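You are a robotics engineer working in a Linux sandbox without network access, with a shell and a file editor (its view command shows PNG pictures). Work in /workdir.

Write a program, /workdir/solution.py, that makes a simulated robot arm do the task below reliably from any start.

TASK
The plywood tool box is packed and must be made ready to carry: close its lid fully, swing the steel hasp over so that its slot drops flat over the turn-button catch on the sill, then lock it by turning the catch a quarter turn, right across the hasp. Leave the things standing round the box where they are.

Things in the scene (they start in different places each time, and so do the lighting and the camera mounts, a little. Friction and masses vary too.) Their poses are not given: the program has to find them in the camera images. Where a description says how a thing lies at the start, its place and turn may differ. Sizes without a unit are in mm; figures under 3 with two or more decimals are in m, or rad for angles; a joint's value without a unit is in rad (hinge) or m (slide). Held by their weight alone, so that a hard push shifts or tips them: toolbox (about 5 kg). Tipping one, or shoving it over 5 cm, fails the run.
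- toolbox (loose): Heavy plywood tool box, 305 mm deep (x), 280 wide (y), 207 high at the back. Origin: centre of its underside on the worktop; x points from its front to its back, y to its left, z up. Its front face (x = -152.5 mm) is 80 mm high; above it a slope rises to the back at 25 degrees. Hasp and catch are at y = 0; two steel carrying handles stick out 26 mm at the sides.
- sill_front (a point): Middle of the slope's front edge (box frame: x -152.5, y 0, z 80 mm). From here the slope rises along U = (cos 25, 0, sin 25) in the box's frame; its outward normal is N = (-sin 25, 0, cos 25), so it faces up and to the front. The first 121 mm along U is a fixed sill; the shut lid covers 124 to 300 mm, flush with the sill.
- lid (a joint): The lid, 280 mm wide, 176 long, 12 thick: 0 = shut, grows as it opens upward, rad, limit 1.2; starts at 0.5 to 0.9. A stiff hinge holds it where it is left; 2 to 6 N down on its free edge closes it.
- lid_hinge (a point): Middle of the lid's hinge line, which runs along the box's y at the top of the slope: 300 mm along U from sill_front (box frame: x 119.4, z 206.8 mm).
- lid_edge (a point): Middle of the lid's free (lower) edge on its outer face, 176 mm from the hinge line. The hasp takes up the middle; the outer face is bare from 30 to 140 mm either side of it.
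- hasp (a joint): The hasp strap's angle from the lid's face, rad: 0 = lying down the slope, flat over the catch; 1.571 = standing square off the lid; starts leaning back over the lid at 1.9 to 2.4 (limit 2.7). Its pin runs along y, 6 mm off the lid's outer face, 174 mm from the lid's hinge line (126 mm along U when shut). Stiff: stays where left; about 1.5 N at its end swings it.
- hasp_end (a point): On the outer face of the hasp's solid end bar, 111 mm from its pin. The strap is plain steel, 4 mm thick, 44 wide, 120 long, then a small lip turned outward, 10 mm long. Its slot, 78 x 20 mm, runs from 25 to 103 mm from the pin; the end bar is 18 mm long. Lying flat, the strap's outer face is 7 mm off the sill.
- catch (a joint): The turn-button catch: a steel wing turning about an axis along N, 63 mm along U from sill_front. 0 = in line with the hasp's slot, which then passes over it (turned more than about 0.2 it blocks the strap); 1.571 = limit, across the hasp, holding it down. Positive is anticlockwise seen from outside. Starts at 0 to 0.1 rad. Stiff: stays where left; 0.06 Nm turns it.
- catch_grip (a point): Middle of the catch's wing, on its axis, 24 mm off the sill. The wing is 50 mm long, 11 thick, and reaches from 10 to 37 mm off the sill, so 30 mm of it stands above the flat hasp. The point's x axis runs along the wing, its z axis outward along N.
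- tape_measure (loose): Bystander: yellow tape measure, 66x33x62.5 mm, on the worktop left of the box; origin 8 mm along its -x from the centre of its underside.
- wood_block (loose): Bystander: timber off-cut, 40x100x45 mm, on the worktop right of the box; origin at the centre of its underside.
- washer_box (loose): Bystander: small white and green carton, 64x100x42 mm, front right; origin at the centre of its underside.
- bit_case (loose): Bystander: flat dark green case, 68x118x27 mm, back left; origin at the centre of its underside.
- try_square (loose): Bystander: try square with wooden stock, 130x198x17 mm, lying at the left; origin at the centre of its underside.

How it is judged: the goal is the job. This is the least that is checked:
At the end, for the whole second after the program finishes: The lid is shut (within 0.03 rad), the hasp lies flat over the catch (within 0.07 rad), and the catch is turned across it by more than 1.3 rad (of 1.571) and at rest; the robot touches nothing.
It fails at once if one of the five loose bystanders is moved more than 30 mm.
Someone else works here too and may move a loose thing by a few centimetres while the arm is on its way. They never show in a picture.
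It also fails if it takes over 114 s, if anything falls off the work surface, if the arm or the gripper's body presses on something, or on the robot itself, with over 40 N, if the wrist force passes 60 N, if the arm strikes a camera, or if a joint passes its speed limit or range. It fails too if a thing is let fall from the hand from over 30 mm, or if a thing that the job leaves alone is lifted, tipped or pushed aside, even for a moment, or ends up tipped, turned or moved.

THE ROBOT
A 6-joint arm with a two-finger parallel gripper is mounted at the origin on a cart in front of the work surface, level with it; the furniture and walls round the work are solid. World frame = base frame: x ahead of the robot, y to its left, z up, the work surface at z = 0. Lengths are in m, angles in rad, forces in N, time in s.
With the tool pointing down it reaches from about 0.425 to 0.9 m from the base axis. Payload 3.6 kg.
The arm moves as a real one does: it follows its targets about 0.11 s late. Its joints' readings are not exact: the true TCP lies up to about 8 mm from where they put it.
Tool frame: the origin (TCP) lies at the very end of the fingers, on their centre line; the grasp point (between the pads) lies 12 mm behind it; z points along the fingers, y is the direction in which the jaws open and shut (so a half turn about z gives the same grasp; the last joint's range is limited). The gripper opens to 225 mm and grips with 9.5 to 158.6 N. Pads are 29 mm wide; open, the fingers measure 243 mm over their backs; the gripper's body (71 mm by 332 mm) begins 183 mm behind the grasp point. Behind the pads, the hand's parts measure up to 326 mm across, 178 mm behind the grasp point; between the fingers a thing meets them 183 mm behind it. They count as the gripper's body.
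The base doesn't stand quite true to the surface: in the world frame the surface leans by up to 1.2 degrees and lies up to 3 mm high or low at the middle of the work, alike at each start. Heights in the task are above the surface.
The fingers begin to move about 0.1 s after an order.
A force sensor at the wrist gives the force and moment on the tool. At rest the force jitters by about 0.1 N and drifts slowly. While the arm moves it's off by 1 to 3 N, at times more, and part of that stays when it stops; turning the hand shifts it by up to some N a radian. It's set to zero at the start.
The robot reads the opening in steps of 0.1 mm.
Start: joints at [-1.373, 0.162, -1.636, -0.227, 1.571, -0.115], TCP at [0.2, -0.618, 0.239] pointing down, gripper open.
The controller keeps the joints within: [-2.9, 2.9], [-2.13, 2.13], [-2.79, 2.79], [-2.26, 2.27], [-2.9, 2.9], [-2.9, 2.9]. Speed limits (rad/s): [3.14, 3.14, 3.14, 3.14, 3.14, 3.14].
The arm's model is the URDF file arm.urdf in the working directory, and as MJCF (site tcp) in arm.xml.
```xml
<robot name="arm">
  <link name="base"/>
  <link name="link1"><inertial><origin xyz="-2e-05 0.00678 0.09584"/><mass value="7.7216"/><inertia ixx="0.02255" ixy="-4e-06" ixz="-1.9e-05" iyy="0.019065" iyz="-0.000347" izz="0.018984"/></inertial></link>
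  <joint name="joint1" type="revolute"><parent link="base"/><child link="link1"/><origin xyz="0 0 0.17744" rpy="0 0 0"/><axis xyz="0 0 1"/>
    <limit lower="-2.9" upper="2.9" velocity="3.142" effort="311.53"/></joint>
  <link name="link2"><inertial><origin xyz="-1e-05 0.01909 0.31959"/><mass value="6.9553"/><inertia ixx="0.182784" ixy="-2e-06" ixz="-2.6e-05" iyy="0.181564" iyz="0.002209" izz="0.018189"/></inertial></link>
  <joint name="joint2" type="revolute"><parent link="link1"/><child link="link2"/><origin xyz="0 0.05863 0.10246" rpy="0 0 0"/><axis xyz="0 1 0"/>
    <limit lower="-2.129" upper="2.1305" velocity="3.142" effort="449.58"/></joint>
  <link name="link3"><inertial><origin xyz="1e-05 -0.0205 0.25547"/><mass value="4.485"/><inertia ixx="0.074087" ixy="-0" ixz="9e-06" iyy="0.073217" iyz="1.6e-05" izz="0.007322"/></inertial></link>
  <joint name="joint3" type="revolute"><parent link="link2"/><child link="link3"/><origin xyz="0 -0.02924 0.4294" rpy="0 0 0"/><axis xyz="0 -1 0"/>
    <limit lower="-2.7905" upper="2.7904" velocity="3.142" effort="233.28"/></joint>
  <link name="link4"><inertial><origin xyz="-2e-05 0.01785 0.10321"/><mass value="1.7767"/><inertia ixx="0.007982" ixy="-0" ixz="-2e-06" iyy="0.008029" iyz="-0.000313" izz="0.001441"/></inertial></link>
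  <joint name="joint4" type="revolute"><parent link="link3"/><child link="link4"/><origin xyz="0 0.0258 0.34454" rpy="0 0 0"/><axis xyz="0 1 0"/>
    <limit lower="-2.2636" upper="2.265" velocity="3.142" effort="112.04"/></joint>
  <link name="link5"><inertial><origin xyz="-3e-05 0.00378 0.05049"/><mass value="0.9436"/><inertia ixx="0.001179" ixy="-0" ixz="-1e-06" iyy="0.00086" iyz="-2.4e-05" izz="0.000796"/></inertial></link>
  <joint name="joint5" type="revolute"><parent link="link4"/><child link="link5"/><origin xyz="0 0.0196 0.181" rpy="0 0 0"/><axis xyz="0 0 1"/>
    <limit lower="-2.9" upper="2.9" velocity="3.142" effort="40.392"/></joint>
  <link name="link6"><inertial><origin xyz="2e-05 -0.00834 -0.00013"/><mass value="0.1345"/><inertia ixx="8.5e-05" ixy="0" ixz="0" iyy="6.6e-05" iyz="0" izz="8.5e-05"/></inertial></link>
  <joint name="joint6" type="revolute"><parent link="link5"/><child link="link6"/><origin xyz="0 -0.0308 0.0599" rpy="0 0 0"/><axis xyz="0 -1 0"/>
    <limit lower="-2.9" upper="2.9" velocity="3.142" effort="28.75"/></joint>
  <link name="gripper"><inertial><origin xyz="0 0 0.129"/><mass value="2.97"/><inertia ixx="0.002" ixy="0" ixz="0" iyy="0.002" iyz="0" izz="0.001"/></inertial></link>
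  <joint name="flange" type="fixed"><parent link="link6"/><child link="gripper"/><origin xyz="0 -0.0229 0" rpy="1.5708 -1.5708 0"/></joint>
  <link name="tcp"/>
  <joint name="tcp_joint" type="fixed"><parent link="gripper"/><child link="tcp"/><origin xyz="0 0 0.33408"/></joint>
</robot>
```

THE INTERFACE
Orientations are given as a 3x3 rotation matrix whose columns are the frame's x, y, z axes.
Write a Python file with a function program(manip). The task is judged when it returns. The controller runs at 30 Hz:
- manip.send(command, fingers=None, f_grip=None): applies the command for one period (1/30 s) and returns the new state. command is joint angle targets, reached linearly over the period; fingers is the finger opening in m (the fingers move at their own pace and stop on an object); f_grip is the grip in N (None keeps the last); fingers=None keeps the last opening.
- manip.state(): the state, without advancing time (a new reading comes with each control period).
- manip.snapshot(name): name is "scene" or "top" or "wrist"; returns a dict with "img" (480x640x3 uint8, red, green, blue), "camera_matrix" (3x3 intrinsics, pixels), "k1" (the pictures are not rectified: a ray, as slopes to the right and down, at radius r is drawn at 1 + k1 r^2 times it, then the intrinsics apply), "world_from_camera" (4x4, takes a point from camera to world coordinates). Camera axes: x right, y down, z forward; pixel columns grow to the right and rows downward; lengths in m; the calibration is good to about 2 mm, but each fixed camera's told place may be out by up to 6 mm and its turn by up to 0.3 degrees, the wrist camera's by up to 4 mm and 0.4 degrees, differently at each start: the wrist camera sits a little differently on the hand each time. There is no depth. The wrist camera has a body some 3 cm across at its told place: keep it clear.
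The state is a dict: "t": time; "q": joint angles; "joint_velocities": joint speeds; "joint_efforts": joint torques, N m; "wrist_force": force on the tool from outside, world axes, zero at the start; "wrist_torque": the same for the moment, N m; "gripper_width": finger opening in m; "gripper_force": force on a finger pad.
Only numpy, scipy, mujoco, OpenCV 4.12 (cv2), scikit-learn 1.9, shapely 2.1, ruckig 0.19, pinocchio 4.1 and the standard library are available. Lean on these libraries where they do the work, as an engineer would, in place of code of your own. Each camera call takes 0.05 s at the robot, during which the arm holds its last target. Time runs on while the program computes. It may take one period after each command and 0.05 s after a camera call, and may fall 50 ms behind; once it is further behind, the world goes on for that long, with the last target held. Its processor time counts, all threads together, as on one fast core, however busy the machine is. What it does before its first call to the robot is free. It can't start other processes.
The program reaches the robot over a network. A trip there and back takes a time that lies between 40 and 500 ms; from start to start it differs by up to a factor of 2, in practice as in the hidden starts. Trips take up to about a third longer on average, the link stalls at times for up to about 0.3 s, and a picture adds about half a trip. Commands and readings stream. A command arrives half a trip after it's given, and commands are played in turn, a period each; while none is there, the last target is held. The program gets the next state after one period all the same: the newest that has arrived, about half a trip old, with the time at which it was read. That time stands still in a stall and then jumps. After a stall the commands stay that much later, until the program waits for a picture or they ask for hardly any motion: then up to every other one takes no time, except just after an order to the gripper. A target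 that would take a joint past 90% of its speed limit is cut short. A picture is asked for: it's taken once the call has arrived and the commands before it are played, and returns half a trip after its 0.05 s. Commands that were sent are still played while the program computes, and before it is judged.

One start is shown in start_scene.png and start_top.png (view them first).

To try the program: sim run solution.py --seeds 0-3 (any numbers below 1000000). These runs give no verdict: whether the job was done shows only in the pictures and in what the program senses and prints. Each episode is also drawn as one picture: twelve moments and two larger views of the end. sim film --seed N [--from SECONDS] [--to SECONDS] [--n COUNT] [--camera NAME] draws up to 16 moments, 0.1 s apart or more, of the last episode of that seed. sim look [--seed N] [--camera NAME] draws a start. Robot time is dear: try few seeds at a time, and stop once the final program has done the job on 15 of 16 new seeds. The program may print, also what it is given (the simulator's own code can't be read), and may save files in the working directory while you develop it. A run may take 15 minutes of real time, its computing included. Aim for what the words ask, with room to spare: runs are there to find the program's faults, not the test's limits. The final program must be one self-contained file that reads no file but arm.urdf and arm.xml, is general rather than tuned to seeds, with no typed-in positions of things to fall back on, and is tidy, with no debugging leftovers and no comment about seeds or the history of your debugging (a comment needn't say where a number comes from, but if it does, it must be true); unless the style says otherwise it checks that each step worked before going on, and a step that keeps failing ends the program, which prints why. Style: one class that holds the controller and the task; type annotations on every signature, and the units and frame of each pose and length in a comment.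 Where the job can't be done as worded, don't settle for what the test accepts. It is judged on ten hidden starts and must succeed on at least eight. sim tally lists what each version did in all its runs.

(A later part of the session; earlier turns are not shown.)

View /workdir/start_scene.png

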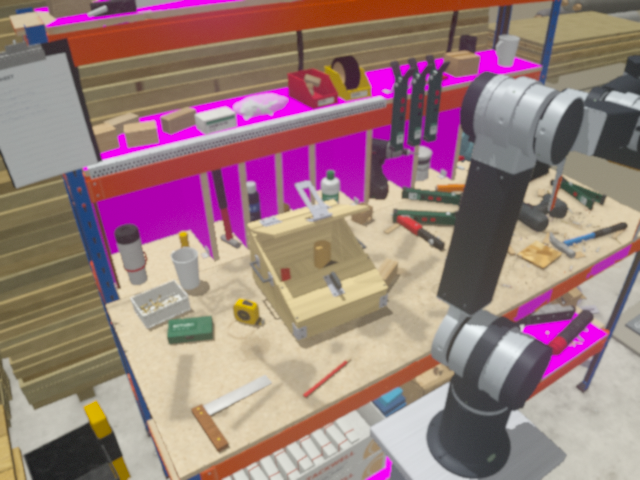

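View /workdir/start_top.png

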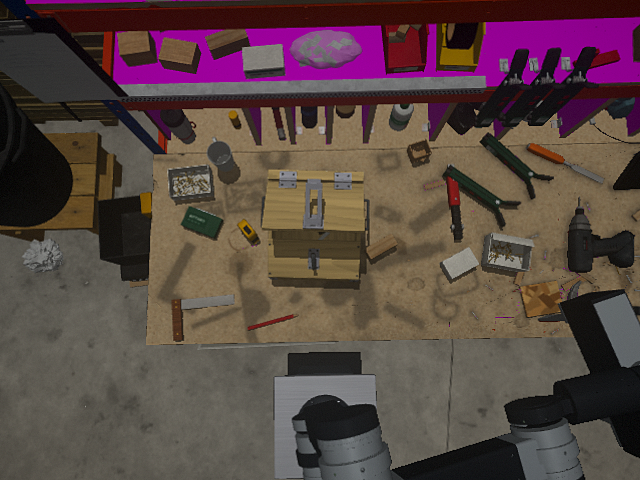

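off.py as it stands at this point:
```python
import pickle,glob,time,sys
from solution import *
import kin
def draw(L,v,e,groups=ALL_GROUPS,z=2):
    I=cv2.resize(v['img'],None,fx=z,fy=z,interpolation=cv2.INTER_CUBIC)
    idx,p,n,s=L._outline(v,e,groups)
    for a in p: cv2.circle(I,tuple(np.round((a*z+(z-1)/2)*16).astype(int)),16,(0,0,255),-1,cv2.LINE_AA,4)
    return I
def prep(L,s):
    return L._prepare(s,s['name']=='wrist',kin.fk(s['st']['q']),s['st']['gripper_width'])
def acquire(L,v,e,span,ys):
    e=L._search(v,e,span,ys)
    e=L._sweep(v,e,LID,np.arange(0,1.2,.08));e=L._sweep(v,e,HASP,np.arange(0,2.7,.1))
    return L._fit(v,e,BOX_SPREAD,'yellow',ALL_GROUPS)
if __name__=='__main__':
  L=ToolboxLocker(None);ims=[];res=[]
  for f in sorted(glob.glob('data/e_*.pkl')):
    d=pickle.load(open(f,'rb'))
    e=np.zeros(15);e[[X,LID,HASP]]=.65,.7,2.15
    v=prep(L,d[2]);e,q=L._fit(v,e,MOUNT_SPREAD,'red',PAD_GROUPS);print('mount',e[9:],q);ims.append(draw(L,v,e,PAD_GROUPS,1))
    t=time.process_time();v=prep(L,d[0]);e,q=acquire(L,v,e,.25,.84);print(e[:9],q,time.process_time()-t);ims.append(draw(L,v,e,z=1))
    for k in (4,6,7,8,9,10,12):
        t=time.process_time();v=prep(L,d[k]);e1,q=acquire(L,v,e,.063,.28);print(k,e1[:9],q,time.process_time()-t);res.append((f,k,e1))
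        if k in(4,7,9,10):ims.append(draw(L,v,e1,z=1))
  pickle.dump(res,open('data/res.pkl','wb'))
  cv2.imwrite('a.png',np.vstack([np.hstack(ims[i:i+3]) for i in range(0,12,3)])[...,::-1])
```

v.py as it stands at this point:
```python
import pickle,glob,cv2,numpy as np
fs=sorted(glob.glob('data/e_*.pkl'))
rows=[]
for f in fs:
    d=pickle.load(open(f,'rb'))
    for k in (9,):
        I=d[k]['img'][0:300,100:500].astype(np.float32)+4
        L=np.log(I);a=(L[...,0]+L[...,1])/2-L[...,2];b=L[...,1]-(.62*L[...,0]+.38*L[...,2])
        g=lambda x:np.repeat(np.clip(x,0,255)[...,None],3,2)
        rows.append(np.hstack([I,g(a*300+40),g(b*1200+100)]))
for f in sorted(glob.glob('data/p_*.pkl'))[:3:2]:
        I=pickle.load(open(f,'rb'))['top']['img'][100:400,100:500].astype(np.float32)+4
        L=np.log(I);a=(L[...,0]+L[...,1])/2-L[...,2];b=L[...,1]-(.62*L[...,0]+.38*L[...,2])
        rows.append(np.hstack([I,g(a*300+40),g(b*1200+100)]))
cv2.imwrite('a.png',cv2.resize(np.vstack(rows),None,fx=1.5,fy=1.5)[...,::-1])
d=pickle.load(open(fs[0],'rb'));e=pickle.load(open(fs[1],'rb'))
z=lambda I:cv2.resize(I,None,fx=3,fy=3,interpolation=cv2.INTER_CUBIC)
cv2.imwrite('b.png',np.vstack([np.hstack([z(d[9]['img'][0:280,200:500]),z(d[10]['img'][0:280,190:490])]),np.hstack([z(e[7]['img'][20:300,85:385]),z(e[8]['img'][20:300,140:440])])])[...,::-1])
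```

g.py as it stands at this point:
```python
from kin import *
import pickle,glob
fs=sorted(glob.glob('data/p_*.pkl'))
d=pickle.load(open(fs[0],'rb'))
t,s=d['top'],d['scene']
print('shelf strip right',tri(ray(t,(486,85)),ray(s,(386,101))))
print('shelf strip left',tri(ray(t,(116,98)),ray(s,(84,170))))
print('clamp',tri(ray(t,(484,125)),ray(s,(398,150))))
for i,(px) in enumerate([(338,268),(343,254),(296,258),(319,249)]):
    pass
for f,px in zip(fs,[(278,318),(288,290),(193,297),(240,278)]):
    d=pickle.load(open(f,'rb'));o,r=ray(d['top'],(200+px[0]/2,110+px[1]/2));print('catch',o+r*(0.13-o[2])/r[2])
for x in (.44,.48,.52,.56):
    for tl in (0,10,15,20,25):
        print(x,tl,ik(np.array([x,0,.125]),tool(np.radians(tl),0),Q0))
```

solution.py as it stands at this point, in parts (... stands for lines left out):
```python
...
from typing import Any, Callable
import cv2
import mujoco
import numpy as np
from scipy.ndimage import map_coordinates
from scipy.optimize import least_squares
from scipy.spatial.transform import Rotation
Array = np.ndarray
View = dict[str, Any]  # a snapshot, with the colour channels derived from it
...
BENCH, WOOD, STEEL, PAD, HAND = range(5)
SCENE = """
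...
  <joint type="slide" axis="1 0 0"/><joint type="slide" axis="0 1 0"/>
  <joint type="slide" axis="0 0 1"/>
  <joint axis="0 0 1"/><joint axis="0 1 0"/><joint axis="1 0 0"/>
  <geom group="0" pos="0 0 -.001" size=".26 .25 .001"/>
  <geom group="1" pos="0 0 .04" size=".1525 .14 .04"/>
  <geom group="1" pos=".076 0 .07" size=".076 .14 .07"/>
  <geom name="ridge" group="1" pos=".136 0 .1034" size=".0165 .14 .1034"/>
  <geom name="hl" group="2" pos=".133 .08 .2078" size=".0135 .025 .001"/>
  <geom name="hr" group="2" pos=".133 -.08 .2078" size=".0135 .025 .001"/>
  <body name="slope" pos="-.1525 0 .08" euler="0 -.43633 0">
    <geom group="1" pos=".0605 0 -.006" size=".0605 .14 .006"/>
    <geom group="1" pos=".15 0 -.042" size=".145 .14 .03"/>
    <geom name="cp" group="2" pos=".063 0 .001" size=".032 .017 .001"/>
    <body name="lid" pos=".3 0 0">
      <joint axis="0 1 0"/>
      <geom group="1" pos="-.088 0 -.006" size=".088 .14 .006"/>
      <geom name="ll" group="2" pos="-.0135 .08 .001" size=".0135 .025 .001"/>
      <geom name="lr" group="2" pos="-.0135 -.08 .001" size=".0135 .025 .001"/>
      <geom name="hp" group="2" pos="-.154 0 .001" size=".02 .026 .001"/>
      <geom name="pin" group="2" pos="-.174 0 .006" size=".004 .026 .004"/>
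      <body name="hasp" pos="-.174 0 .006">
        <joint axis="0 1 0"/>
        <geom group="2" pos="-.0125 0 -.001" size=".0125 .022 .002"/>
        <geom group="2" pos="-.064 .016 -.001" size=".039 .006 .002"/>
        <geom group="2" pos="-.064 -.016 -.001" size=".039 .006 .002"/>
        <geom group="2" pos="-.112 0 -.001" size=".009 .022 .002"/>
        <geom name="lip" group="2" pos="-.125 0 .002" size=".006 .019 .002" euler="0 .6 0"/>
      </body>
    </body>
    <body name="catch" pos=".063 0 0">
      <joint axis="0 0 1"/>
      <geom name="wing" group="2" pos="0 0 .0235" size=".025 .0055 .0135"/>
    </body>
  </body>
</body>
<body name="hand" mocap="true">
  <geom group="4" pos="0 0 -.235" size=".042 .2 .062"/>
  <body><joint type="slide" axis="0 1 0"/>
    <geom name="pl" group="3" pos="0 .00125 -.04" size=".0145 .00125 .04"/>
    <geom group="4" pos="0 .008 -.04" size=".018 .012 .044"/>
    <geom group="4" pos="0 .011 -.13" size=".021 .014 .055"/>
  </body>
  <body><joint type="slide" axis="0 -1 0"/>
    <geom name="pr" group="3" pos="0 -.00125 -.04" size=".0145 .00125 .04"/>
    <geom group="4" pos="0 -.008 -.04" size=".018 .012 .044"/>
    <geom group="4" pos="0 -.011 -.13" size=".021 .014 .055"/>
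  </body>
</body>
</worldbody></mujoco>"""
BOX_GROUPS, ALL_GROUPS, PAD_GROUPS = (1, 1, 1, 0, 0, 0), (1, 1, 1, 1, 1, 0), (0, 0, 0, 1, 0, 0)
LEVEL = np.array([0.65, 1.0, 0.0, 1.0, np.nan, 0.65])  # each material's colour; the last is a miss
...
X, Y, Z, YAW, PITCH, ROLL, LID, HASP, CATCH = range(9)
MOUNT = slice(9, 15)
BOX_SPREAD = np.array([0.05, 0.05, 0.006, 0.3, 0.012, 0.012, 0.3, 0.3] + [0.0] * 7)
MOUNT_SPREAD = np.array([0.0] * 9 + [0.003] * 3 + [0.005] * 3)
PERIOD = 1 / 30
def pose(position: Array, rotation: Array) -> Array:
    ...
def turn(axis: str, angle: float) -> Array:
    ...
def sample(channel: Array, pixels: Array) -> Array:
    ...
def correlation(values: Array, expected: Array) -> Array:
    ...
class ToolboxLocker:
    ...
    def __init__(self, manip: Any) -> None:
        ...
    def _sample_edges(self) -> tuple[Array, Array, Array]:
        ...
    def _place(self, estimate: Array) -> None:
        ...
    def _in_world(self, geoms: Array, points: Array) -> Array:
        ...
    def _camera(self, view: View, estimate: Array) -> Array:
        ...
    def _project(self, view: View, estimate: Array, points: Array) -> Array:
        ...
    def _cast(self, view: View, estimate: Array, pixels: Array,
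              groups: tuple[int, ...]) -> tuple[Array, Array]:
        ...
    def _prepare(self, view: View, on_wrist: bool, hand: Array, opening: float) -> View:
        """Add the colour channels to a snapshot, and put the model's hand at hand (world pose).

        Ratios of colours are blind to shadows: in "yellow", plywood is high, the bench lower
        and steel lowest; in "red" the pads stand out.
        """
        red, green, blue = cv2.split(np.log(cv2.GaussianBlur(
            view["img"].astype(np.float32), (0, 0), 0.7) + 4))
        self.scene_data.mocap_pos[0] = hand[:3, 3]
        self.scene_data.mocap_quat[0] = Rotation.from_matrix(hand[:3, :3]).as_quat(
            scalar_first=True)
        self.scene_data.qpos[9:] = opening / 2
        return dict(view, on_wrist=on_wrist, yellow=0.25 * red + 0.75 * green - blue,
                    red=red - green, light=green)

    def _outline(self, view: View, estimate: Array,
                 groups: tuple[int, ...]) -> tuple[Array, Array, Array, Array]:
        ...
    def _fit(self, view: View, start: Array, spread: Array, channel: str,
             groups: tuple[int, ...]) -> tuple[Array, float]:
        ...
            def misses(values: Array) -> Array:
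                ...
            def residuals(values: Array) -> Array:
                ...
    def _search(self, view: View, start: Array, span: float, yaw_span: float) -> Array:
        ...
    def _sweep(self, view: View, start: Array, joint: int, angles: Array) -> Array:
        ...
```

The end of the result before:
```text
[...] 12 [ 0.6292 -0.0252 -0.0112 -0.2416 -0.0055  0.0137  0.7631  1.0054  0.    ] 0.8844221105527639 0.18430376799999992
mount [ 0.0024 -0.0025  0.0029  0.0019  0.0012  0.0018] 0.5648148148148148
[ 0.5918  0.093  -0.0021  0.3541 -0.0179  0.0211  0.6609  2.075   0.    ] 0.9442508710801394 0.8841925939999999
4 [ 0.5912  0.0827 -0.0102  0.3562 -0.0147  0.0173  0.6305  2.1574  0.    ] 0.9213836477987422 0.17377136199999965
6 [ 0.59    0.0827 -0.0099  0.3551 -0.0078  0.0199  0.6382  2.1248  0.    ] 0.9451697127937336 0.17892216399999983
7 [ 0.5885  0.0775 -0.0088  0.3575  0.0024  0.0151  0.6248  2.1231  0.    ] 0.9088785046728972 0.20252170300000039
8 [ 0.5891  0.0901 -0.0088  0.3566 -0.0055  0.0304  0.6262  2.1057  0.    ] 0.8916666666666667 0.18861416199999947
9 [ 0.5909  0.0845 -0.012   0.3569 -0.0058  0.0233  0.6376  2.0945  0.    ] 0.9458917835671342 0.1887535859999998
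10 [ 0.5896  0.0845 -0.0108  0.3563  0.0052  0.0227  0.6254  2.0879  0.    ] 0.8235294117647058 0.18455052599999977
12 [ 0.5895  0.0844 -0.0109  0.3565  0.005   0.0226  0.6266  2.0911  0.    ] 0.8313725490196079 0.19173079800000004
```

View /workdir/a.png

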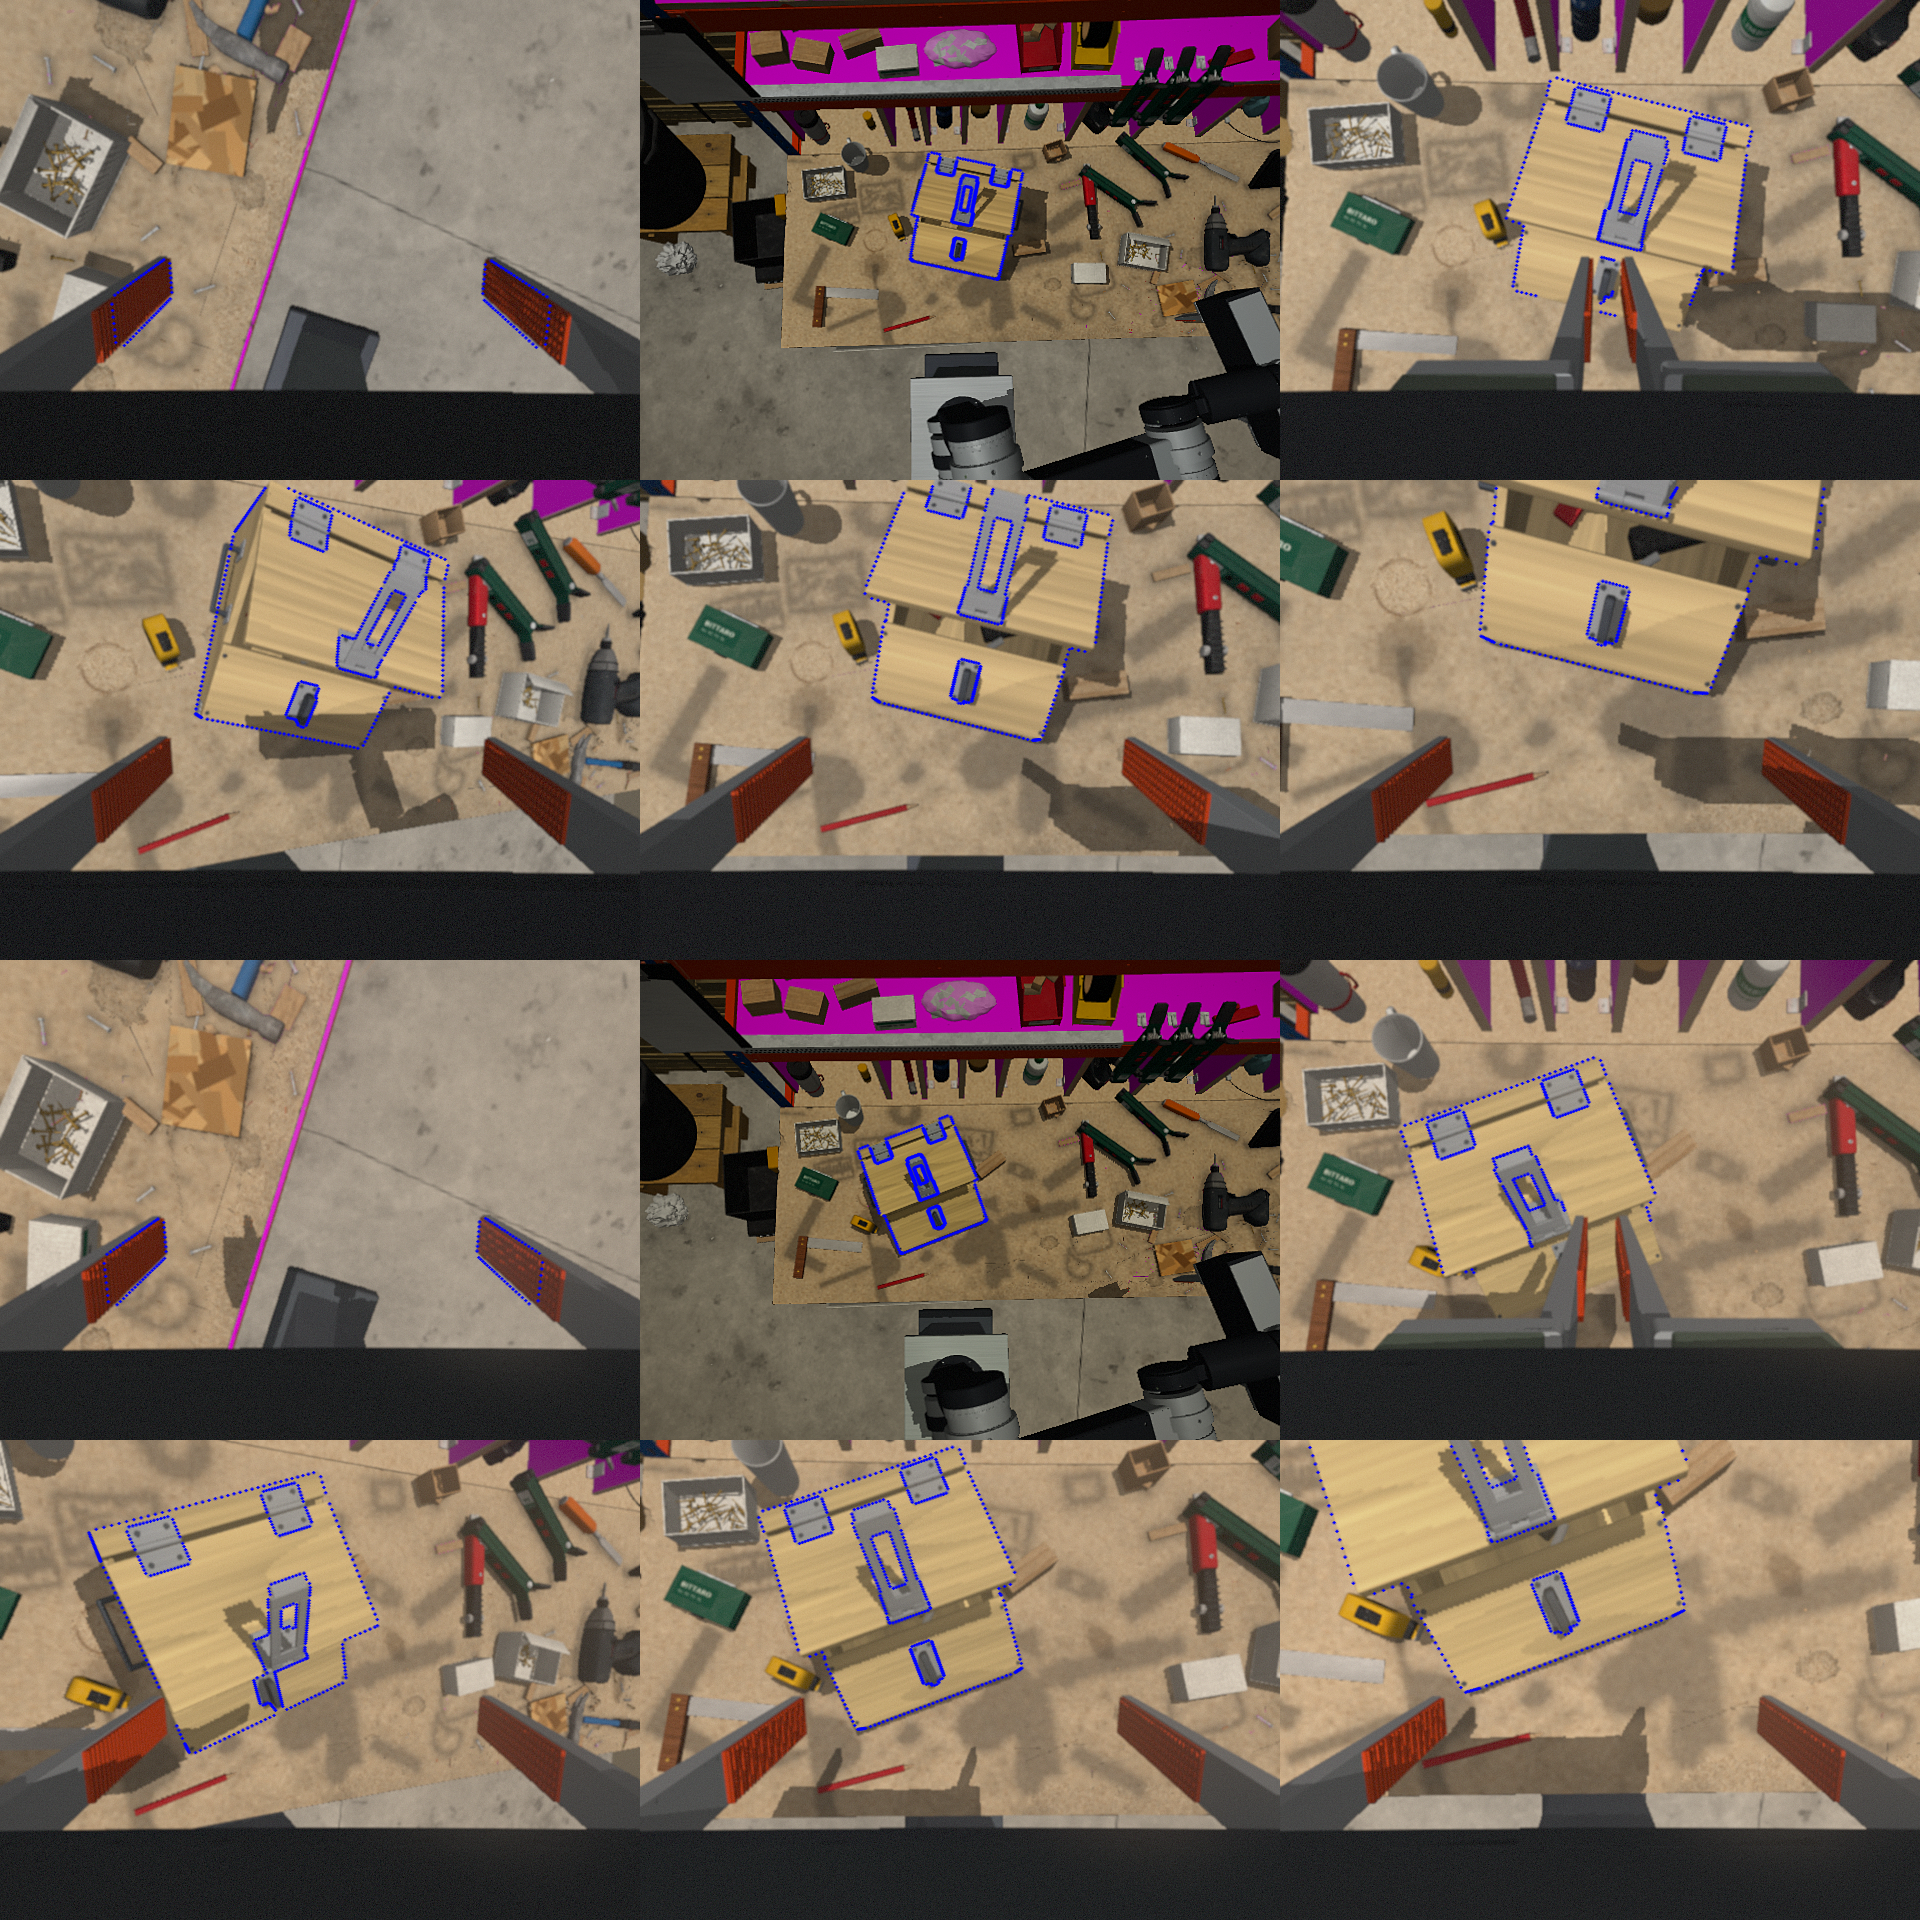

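```bash
cd /workdir; cat > resid.py <<'E'
from off import *
import collections
L=ToolboxLocker(None)
res=pickle.load(open('data/res.pkl','rb'))
acc=collections.defaultdict(list)
for f,k,e in res:
    d=pickle.load(open(f,'rb'));v=prep(L,d[k])
    e,q=L._fit(v,e,BOX_SPREAD,'yellow',ALL_GROUPS)
    idx,p,n,goals,found,on=L.debug
    L._place(e);g=L.edge_geom[idx];P=L.edge_point[idx]
    for ax in (0,1):
        dP=np.zeros_like(P);dP[:,ax]=1e-3
        p0=L._project(v,e,L._in_world(g,P));p1=L._project(v,e,L._in_world(g,P+dP))
        r=(goals-(p0*n).sum(1))/(((p1-p0)*n).sum(1)+1e-9)
        for i in range(len(g)):
            if found[i] and L.edge_direction[idx[i]][1-ax]==1: acc[(g[i],L.scene.geom(g[i]).name,'xy'[ax],int(np.sign(P[i,ax])),round(1e3*(P[i,ax]+L.scene.geom_pos[g[i]][ax]),1))].append(r[i])
for k in sorted(acc):
    if len(acc[k])>8:print(k[1:] ,int(k[0]),len(acc[k]),np.round(np.percentile(acc[k],[25,50,75]),1))
E
python resid.py
cat > v.py <<'E'
from off import *
d=pickle.load(open(sorted(glob.glob('data/e_*.pkl'))[0],'rb'))
z=lambda I:cv2.resize(I,None,fx=6,fy=6,interpolation=cv2.INTER_CUBIC)
cv2.imwrite('b.png',np.vstack([np.hstack([z(d[2]['img'][240:380,60:210]),z(d[2]['img'][240:380,450:600])]),np.hstack([z(d[12]['img'][240:380,250:400]),z(d[4]['img'][240:380,250:400])])])[...,::-1])
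E
python v.py
```

View /workdir/b.png

```text
('', 'x', -1, np.float64(-152.5)) 1 210 [-0.3 -0.   0.3]
('', 'y', -1, np.float64(-140.0)) 1 33 [0.  0.4 1.3]
('', 'y', 1, np.float64(140.0)) 1 62 [-0.7 -0.4  0.7]
('', 'y', -1, np.float64(-140.0)) 2 34 [-0.8 -0.4  0. ]
('ridge', 'x', 1, np.float64(152.5)) 3 328 [-0.3  0.   0.3]
('ridge', 'y', -1, np.float64(-140.0)) 3 32 [0.3 0.7 0.7]
('ridge', 'y', 1, np.float64(140.0)) 3 32 [-0.6 -0.3  0. ]
('hl', 'x', 1, np.float64(146.5)) 4 108 [0.7 0.9 1. ]
('hl', 'y', -1, np.float64(55.0)) 4 60 [-0.3  0.   0.3]
('hl', 'y', 1, np.float64(105.0)) 4 57 [-0.   0.3  0.3]
('hr', 'x', 1, np.float64(146.5)) 5 120 [0.7 1.  1. ]
('hr', 'y', -1, np.float64(-105.0)) 5 60 [-0.6 -0.   0. ]
('hr', 'y', 1, np.float64(-55.0)) 5 71 [-0.3  0.   0.3]
('', 'x', -1, np.float64(0.0)) 6 176 [-0.5 -0.4  0. ]
('', 'y', -1, np.float64(-140.0)) 6 150 [-1.1 -0.4  0. ]
('', 'y', 1, np.float64(140.0)) 6 147 [-0.   0.4  0.8]
('', 'y', -1, np.float64(-140.0)) 7 21 [-0.4  0.   0.3]
('', 'y', 1, np.float64(140.0)) 7 19 [-0.   0.   0.4]
('cp', 'x', -1, np.float64(31.0)) 8 51 [-2.1 -1.6 -1.3]
('cp', 'x', 1, np.float64(95.0)) 8 94 [-0.3  0.   0.1]
('cp', 'y', -1, np.float64(-17.0)) 8 269 [-0.3 -0.   0.3]
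('cp', 'y', 1, np.float64(17.0)) 8 211 [-0.   0.   0.3]
('', 'x', -1, np.float64(-176.0)) 9 80 [-0.4  0.3  0.8]
('', 'y', -1, np.float64(-140.0)) 9 193 [-0.3  0.   0.4]
('', 'y', 1, np.float64(140.0)) 9 196 [-0.6 -0.2  0. ]
('ll', 'x', -1, np.float64(-27.0)) 10 114 [-1.4 -1.1 -0.8]
('ll', 'y', -1, np.float64(55.0)) 10 60 [0.  0.3 0.4]
('ll', 'y', 1, np.float64(105.0)) 10 60 [-0.3  0.   0.1]
('lr', 'x', -1, np.float64(-27.0)) 11 109 [-1.2 -1.1 -0.7]
('lr', 'y', -1, np.float64(-105.0)) 11 59 [-0.3  0.   0.3]
('lr', 'y', 1, np.float64(-55.0)) 11 66 [-0.3 -0.   0. ]
('hp', 'y', -1, np.float64(-26.0)) 12 85 [-1.8 -1.5 -1.3]
('hp', 'y', 1, np.float64(26.0)) 12 91 [1.3 1.5 1.8]
('pin', 'x', -1, np.float64(-178.0)) 13 168 [0.  0.2 0.5]
('pin', 'y', -1, np.float64(-26.0)) 13 23 [-1.8 -1.6 -1.2]
('pin', 'y', 1, np.float64(26.0)) 13 28 [1.1 1.4 1.7]
('', 'y', -1, np.float64(10.0)) 15 143 [-0.   0.3  0.7]
('', 'y', 1, np.float64(22.0)) 15 208 [-0.3 -0.   0.3]
('', 'y', -1, np.float64(-22.0)) 16 182 [-0.3  0.2  0.5]
('', 'y', 1, np.float64(-10.0)) 16 167 [-0.4 -0.3  0. ]
('', 'x', 1, np.float64(-103.0)) 17 46 [-0.3  0.   0.7]
('', 'y', -1, np.float64(-22.0)) 17 38 [0.1 0.3 0.5]
('', 'y', 1, np.float64(22.0)) 17 48 [-0.5 -0.3  0. ]
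('lip', 'x', -1, np.float64(-131.0)) 18 91 [-0.2 -0.   0.2]
('lip', 'y', -1, np.float64(-19.0)) 18 26 [0.7 1.  1.3]
('lip', 'y', 1, np.float64(19.0)) 18 30 [-1.5 -1.1 -0.8]
('wing', 'x', -1, np.float64(-25.0)) 19 21 [2.3 2.5 3.5]
('wing', 'y', -1, np.float64(-5.5)) 19 29 [0.7 0.8 1.5]
('wing', 'y', 1, np.float64(5.5)) 19 25 [-2.2 -1.6 -1.2]
```

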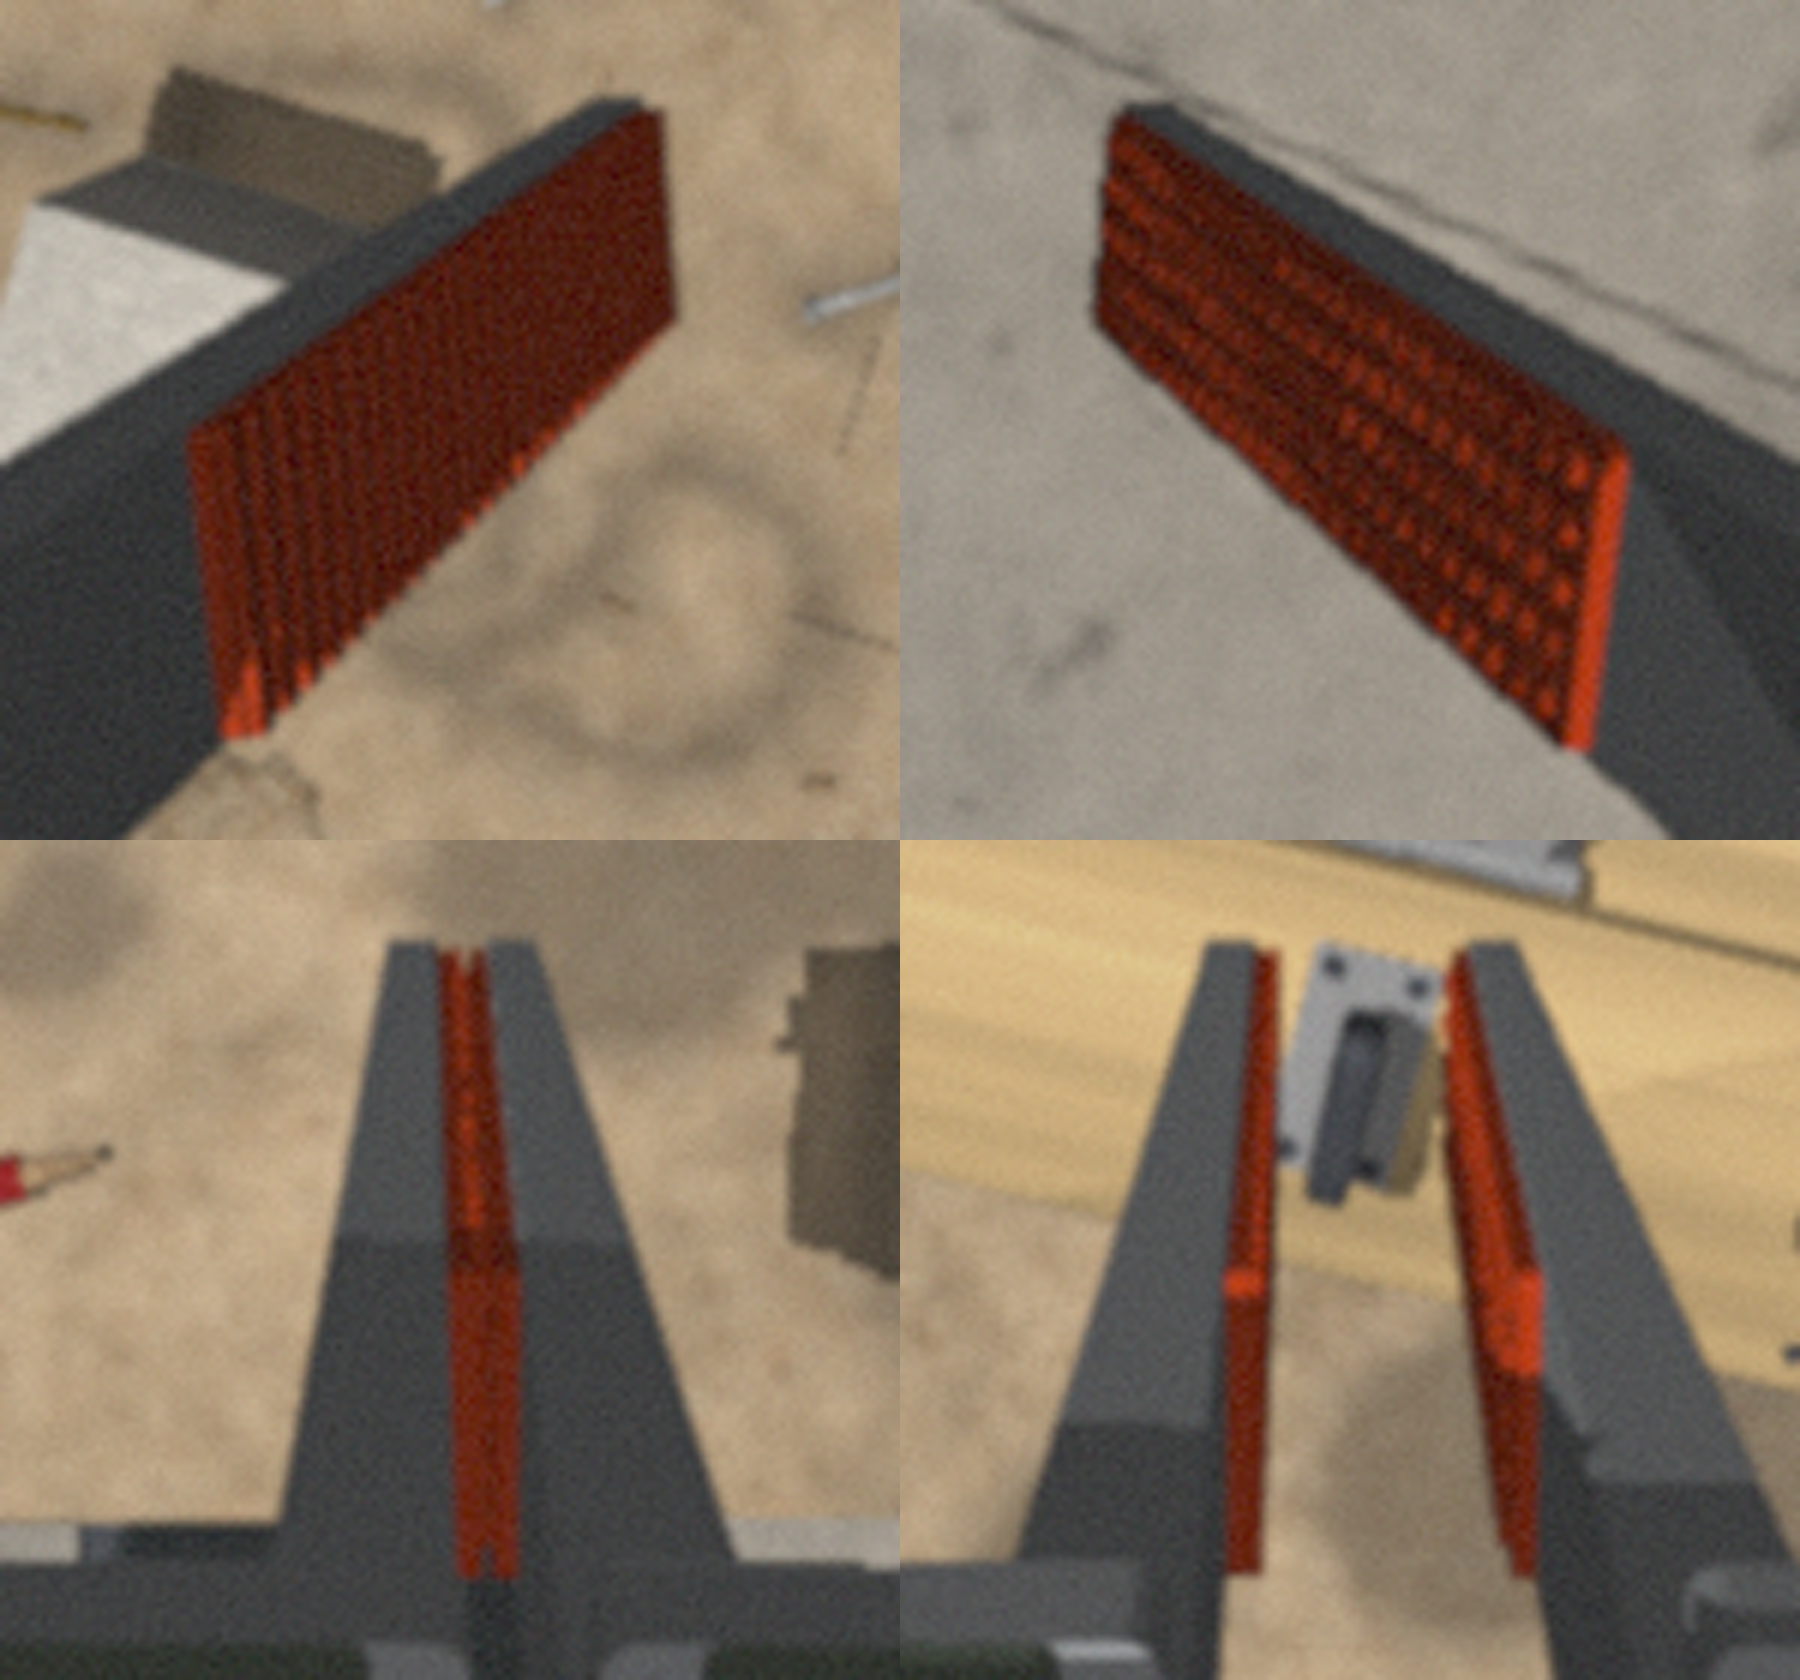

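```bash
cd /workdir; python - <<'E'
s=open('solution.py').read()
for a,b in [('pos=".133 .08 .2078" size=".0135','pos=".1334 .08 .2078" size=".014'),('pos=".133 -.08 .2078" size=".0135','pos=".1334 -.08 .2078" size=".014'),
('pos="-.0135 .08 .001" size=".0135','pos="-.014 .08 .001" size=".014'),('pos="-.0135 -.08 .001" size=".0135','pos="-.014 -.08 .001" size=".014'),
('size=".02 .026 .001"','size=".02 .0275 .001"'),('size=".004 .026 .004"','size=".004 .0275 .004"'),('.006 .019 .002','.006 .018 .002'),('size=".032 .017','size=".0325 .017'),
('pos="0 .00125 -.04" size=".0145 .00125 .04"','pos="0 .00125 -.05" size=".0145 .00125 .05"'),('pos="0 -.00125 -.04" size=".0145 .00125 .04"','pos="0 -.00125 -.05" size=".0145 .00125 .05"'),
('red=red - green, light=green','red=blurred @ np.float32([1, -1.1, 0]) / 100, light=green'),
('''red, green, blue = cv2.split(np.log(cv2.GaussianBlur(
            view["img"].astype(np.float32), (0, 0), 0.7) + 4))''','''blurred = cv2.GaussianBlur(view["img"].astype(np.float32), (0, 0), 0.7)
        red, green, blue = cv2.split(np.log(blurred + 4))''')]:
    assert a in s,a
    s=s.replace(a,b)
open('solution.py','w').write(s)
E
cat > pad.py <<'E'
from off import *
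import collections
L=ToolboxLocker(None);acc=collections.defaultdict(list);ims=[]
for f in sorted(glob.glob('data/p_*.pkl')):
    d=pickle.load(open(f,'rb'));v=L._prepare(d['wrist'],True,kin.fk(d['s']['q']),d['s']['gripper_width'])
    e,q=L._fit(v,np.zeros(15),MOUNT_SPREAD,'red',PAD_GROUPS);print(e[9:],q);ims.append(draw(L,v,e,PAD_GROUPS,3)[700:1150])
    idx,p,n,goals,found,on=L.debug
    g=L.edge_geom[idx];P=L.edge_point[idx];L._place(e)
    for ax in (0,2):
        dP=np.zeros_like(P);dP[:,ax]=1e-3
        p0=L._project(v,e,L._in_world(g,P));p1=L._project(v,e,L._in_world(g,P+dP))
        r=(goals-(p0*n).sum(1))/(((p1-p0)*n).sum(1)+1e-9)
        for i in range(len(g)):
            if found[i] and L.edge_direction[idx[i]][2-ax]==1: acc[(int(g[i]),'xyz'[ax],int(np.sign(P[i,ax])))].append(r[i])
for k in sorted(acc):print(k,len(acc[k]),np.round(np.percentile(acc[k],[25,50,75]),1))
cv2.imwrite('a.png',np.vstack(ims)[...,::-1])
E
python pad.py; python off.py
cat > bund.py <<'E'
from off import *
L=ToolboxLocker(None)
res=pickle.load(open('data/res.pkl','rb'))
for F in sorted({r[0] for r in res}):
  d=pickle.load(open(F,'rb'));obs=[]
  for f,k,e in res:
    if f!=F or k>9:continue
    v=prep(L,d[k]);e,q=L._fit(v,e,BOX_SPREAD,'yellow',ALL_GROUPS);idx,p,n,goals,found,on=L.debug
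    obs.append((v,idx[on],n[on],goals[on]));e0=e
  for sj,sf in((.006,1e-6),(1e-6,.03),(.006,.03)):
    sig=np.r_[[.05,.05,.003,.3,.02,.02,.3,.3,1e-6],[.002]*3,[.004]*3,[sj]*6,sf];x0=np.r_[e0,np.zeros(7)];x0[2]=0;x0[4:6]=0
    def R(x):
        out=[];L._place(x[:15])
        for v,idx,n,g in obs:
            w=dict(v);q=v['st']['q'];w['world_from_camera']=kin.fk(q+x[15:21])@np.linalg.inv(kin.fk(q))@v['world_from_camera']
            K=v['camera_matrix'].copy();K[0,0]*=1+x[21];K[1,1]*=1+x[21];w['camera_matrix']=K
            out.append((L._project(w,x[:15],L._in_world(L.edge_geom[idx],L.edge_point[idx]))*n).sum(1)-g)
        return np.r_[np.concatenate(out)*.5,(x-x0)/sig]
    r=least_squares(R,x0,x_scale=sig);print(sj,sf,'rms',np.std(r.fun[:-22])*2,'prior',np.sum(r.fun[-22:]**2),'\n',r.x)
E
python bund.py
```

```text
[ 0.0002 -0.0012  0.0047  0.0016  0.      0.0005] 0.609375
[-0.0005 -0.0029  0.0035  0.0025 -0.0001  0.0015] 0.640625
[ 0.0026 -0.0026  0.0033  0.0016  0.0006  0.0018] 0.609375
[-0.0004 -0.0034  0.002   0.002  -0.0023 -0.0031] 0.6171875
(21, 'x', -1) 100 [2.2 2.3 2.5]
(21, 'x', 1) 100 [-0.3 -0.2 -0.1]
(21, 'z', -1) 28 [-0.1  0.   0. ]
(21, 'z', 1) 28 [-0.6 -0.2  0.1]
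(24, 'x', -1) 100 [1.4 1.6 1.8]
(24, 'x', 1) 100 [-0.4 -0.3 -0.3]
(24, 'z', -1) 28 [-0.3 -0.1 -0. ]
(24, 'z', 1) 28 [-0.1  0.   0.5]
mount [-0.0004 -0.0034  0.002   0.002  -0.0023 -0.0031] 0.6171875
[ 0.6385 -0.023  -0.0013 -0.2441 -0.0081  0.0188  0.7632  2.2081  0.    ] 0.9516728624535316 2.719769734
4 [ 0.6271 -0.0263 -0.0128 -0.2414  0.0049  0.0145  0.7557  2.2313  0.    ] 0.9522673031026253 0.25093424900000016
6 [ 0.627  -0.0264 -0.0127 -0.2413  0.0055  0.0139  0.7549  2.2291  0.    ] 0.9552845528455285 0.17010329899999999
7 [ 0.6264 -0.0327 -0.0132 -0.2386  0.0102  0.0079  0.7447  2.2477  0.    ] 0.9010989010989011 0.1758808700000003
8 [ 0.6271 -0.0197 -0.012  -0.2424  0.0088  0.0221  0.743   2.2628  0.    ] 0.9235537190082644 0.17916197300000025
9 [ 0.6303 -0.0258 -0.0156 -0.2419 -0.0061  0.0158  0.7733  2.4179  0.    ] 0.9603174603174603 0.19211956699999977
10 [ 0.6288 -0.0251 -0.0113 -0.2415 -0.0036  0.0159  0.7636  1.0395  0.    ] 0.9144385026737968 0.16163555099999982
12 [ 0.6288 -0.0252 -0.0112 -0.2424 -0.0043  0.0157  0.7645  1.0455  0.    ] 0.921875 0.1693507909999994
mount [ 0.0026 -0.0026  0.0033  0.0015  0.0006  0.0018] 0.609375
[ 0.5918  0.0931 -0.0024  0.3548 -0.0162  0.0215  0.6552  2.0771  0.    ] 0.9448275862068966 3.111059492
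4 [ 0.5907  0.0831 -0.011   0.3567 -0.0116  0.0197  0.6408  2.1278  0.    ] 0.9333333333333333 0.24986533500000085
6 [ 0.5892  0.0831 -0.0105  0.357  -0.0042  0.0222  0.6404  2.1101  0.    ] 0.9559585492227979 0.16330954999999925
7 [ 0.5882  0.0776 -0.0092  0.3573  0.0027  0.0166  0.6241  2.1249  0.    ] 0.9237875288683602 0.1846509129999987
8 [ 0.5887  0.0905 -0.0092  0.3568 -0.0042  0.0303  0.6278  2.107   0.    ] 0.9184549356223176 0.17773969300000125
9 [ 0.5907  0.0847 -0.0127  0.3568 -0.0049  0.0239  0.6405  2.0813  0.    ] 0.9567779960707269 0.18216440100000142
10 [ 0.5894  0.0847 -0.0114  0.3566  0.0048  0.0244  0.6283  2.0284  0.    ] 0.9157088122605364 0.18302527200000007
12 [ 0.5893  0.0847 -0.0117  0.3567  0.0048  0.0244  0.6298  2.0283  0.    ] 0.9195402298850575 0.1805915469999988
0.006 1e-06 rms 0.5121886300873444 prior 13.860803675933465 
 [ 0.6294 -0.0269 -0.0002 -0.2443 -0.0012  0.016   0.7465  2.258  -0.     -0.0005 -0.0007 -0.0031 -0.0027 -0.0021 -0.0018  0.     -0.002   0.0098 -0.0017
  0.001   0.0025 -0.    ]
1e-06 0.03 rms 0.6685705930786208 prior 10.424581160554261 
 [ 0.6325 -0.0249 -0.0006 -0.2458  0.0085  0.0183  0.7363  2.2736  0.      0.0001 -0.0077 -0.0008  0.0035 -0.005   0.002  -0.     -0.      0.     -0.
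  0.      0.     -0.0185]
0.006 0.03 rms 0.5159638784941067 prior 8.238885390876781 
 [ 0.6293 -0.0266  0.     -0.2445  0.0003  0.0162  0.7444  2.2599 -0.     -0.0005 -0.0012 -0.0005 -0.0026 -0.0024 -0.0018  0.     -0.0014  0.0101 -0.0008
  0.0011  0.0027 -0.0061]
0.006 1e-06 rms 0.4465370799541842 prior 11.152381884893048 
 [ 0.595   0.0849  0.0023  0.3529 -0.0136  0.0189  0.6298  2.1155 -0.      0.0021 -0.001  -0.0014 -0.0002 -0.0007  0.003   0.     -0.0051  0.0063 -0.0039
  0.0015  0.0029 -0.    ]
1e-06 0.03 rms 0.583223805766904 prior 9.406462879685321 
 [ 0.5944  0.0791  0.0017  0.351   0.0009  0.0164  0.6166  2.1299 -0.      0.0025 -0.0062  0.0027  0.0034  0.0063  0.0076  0.     -0.      0.     -0.
 -0.      0.     -0.0227]
0.006 0.03 rms 0.43859169449013974 prior 4.524074652954175 
 [ 0.5948  0.0835  0.0026  0.3524 -0.0107  0.0186  0.6258  2.1184 -0.      0.0023 -0.0019  0.0031  0.0001  0.0006  0.0033  0.     -0.004   0.0063 -0.0028
  0.0011  0.0031 -0.0107]
```

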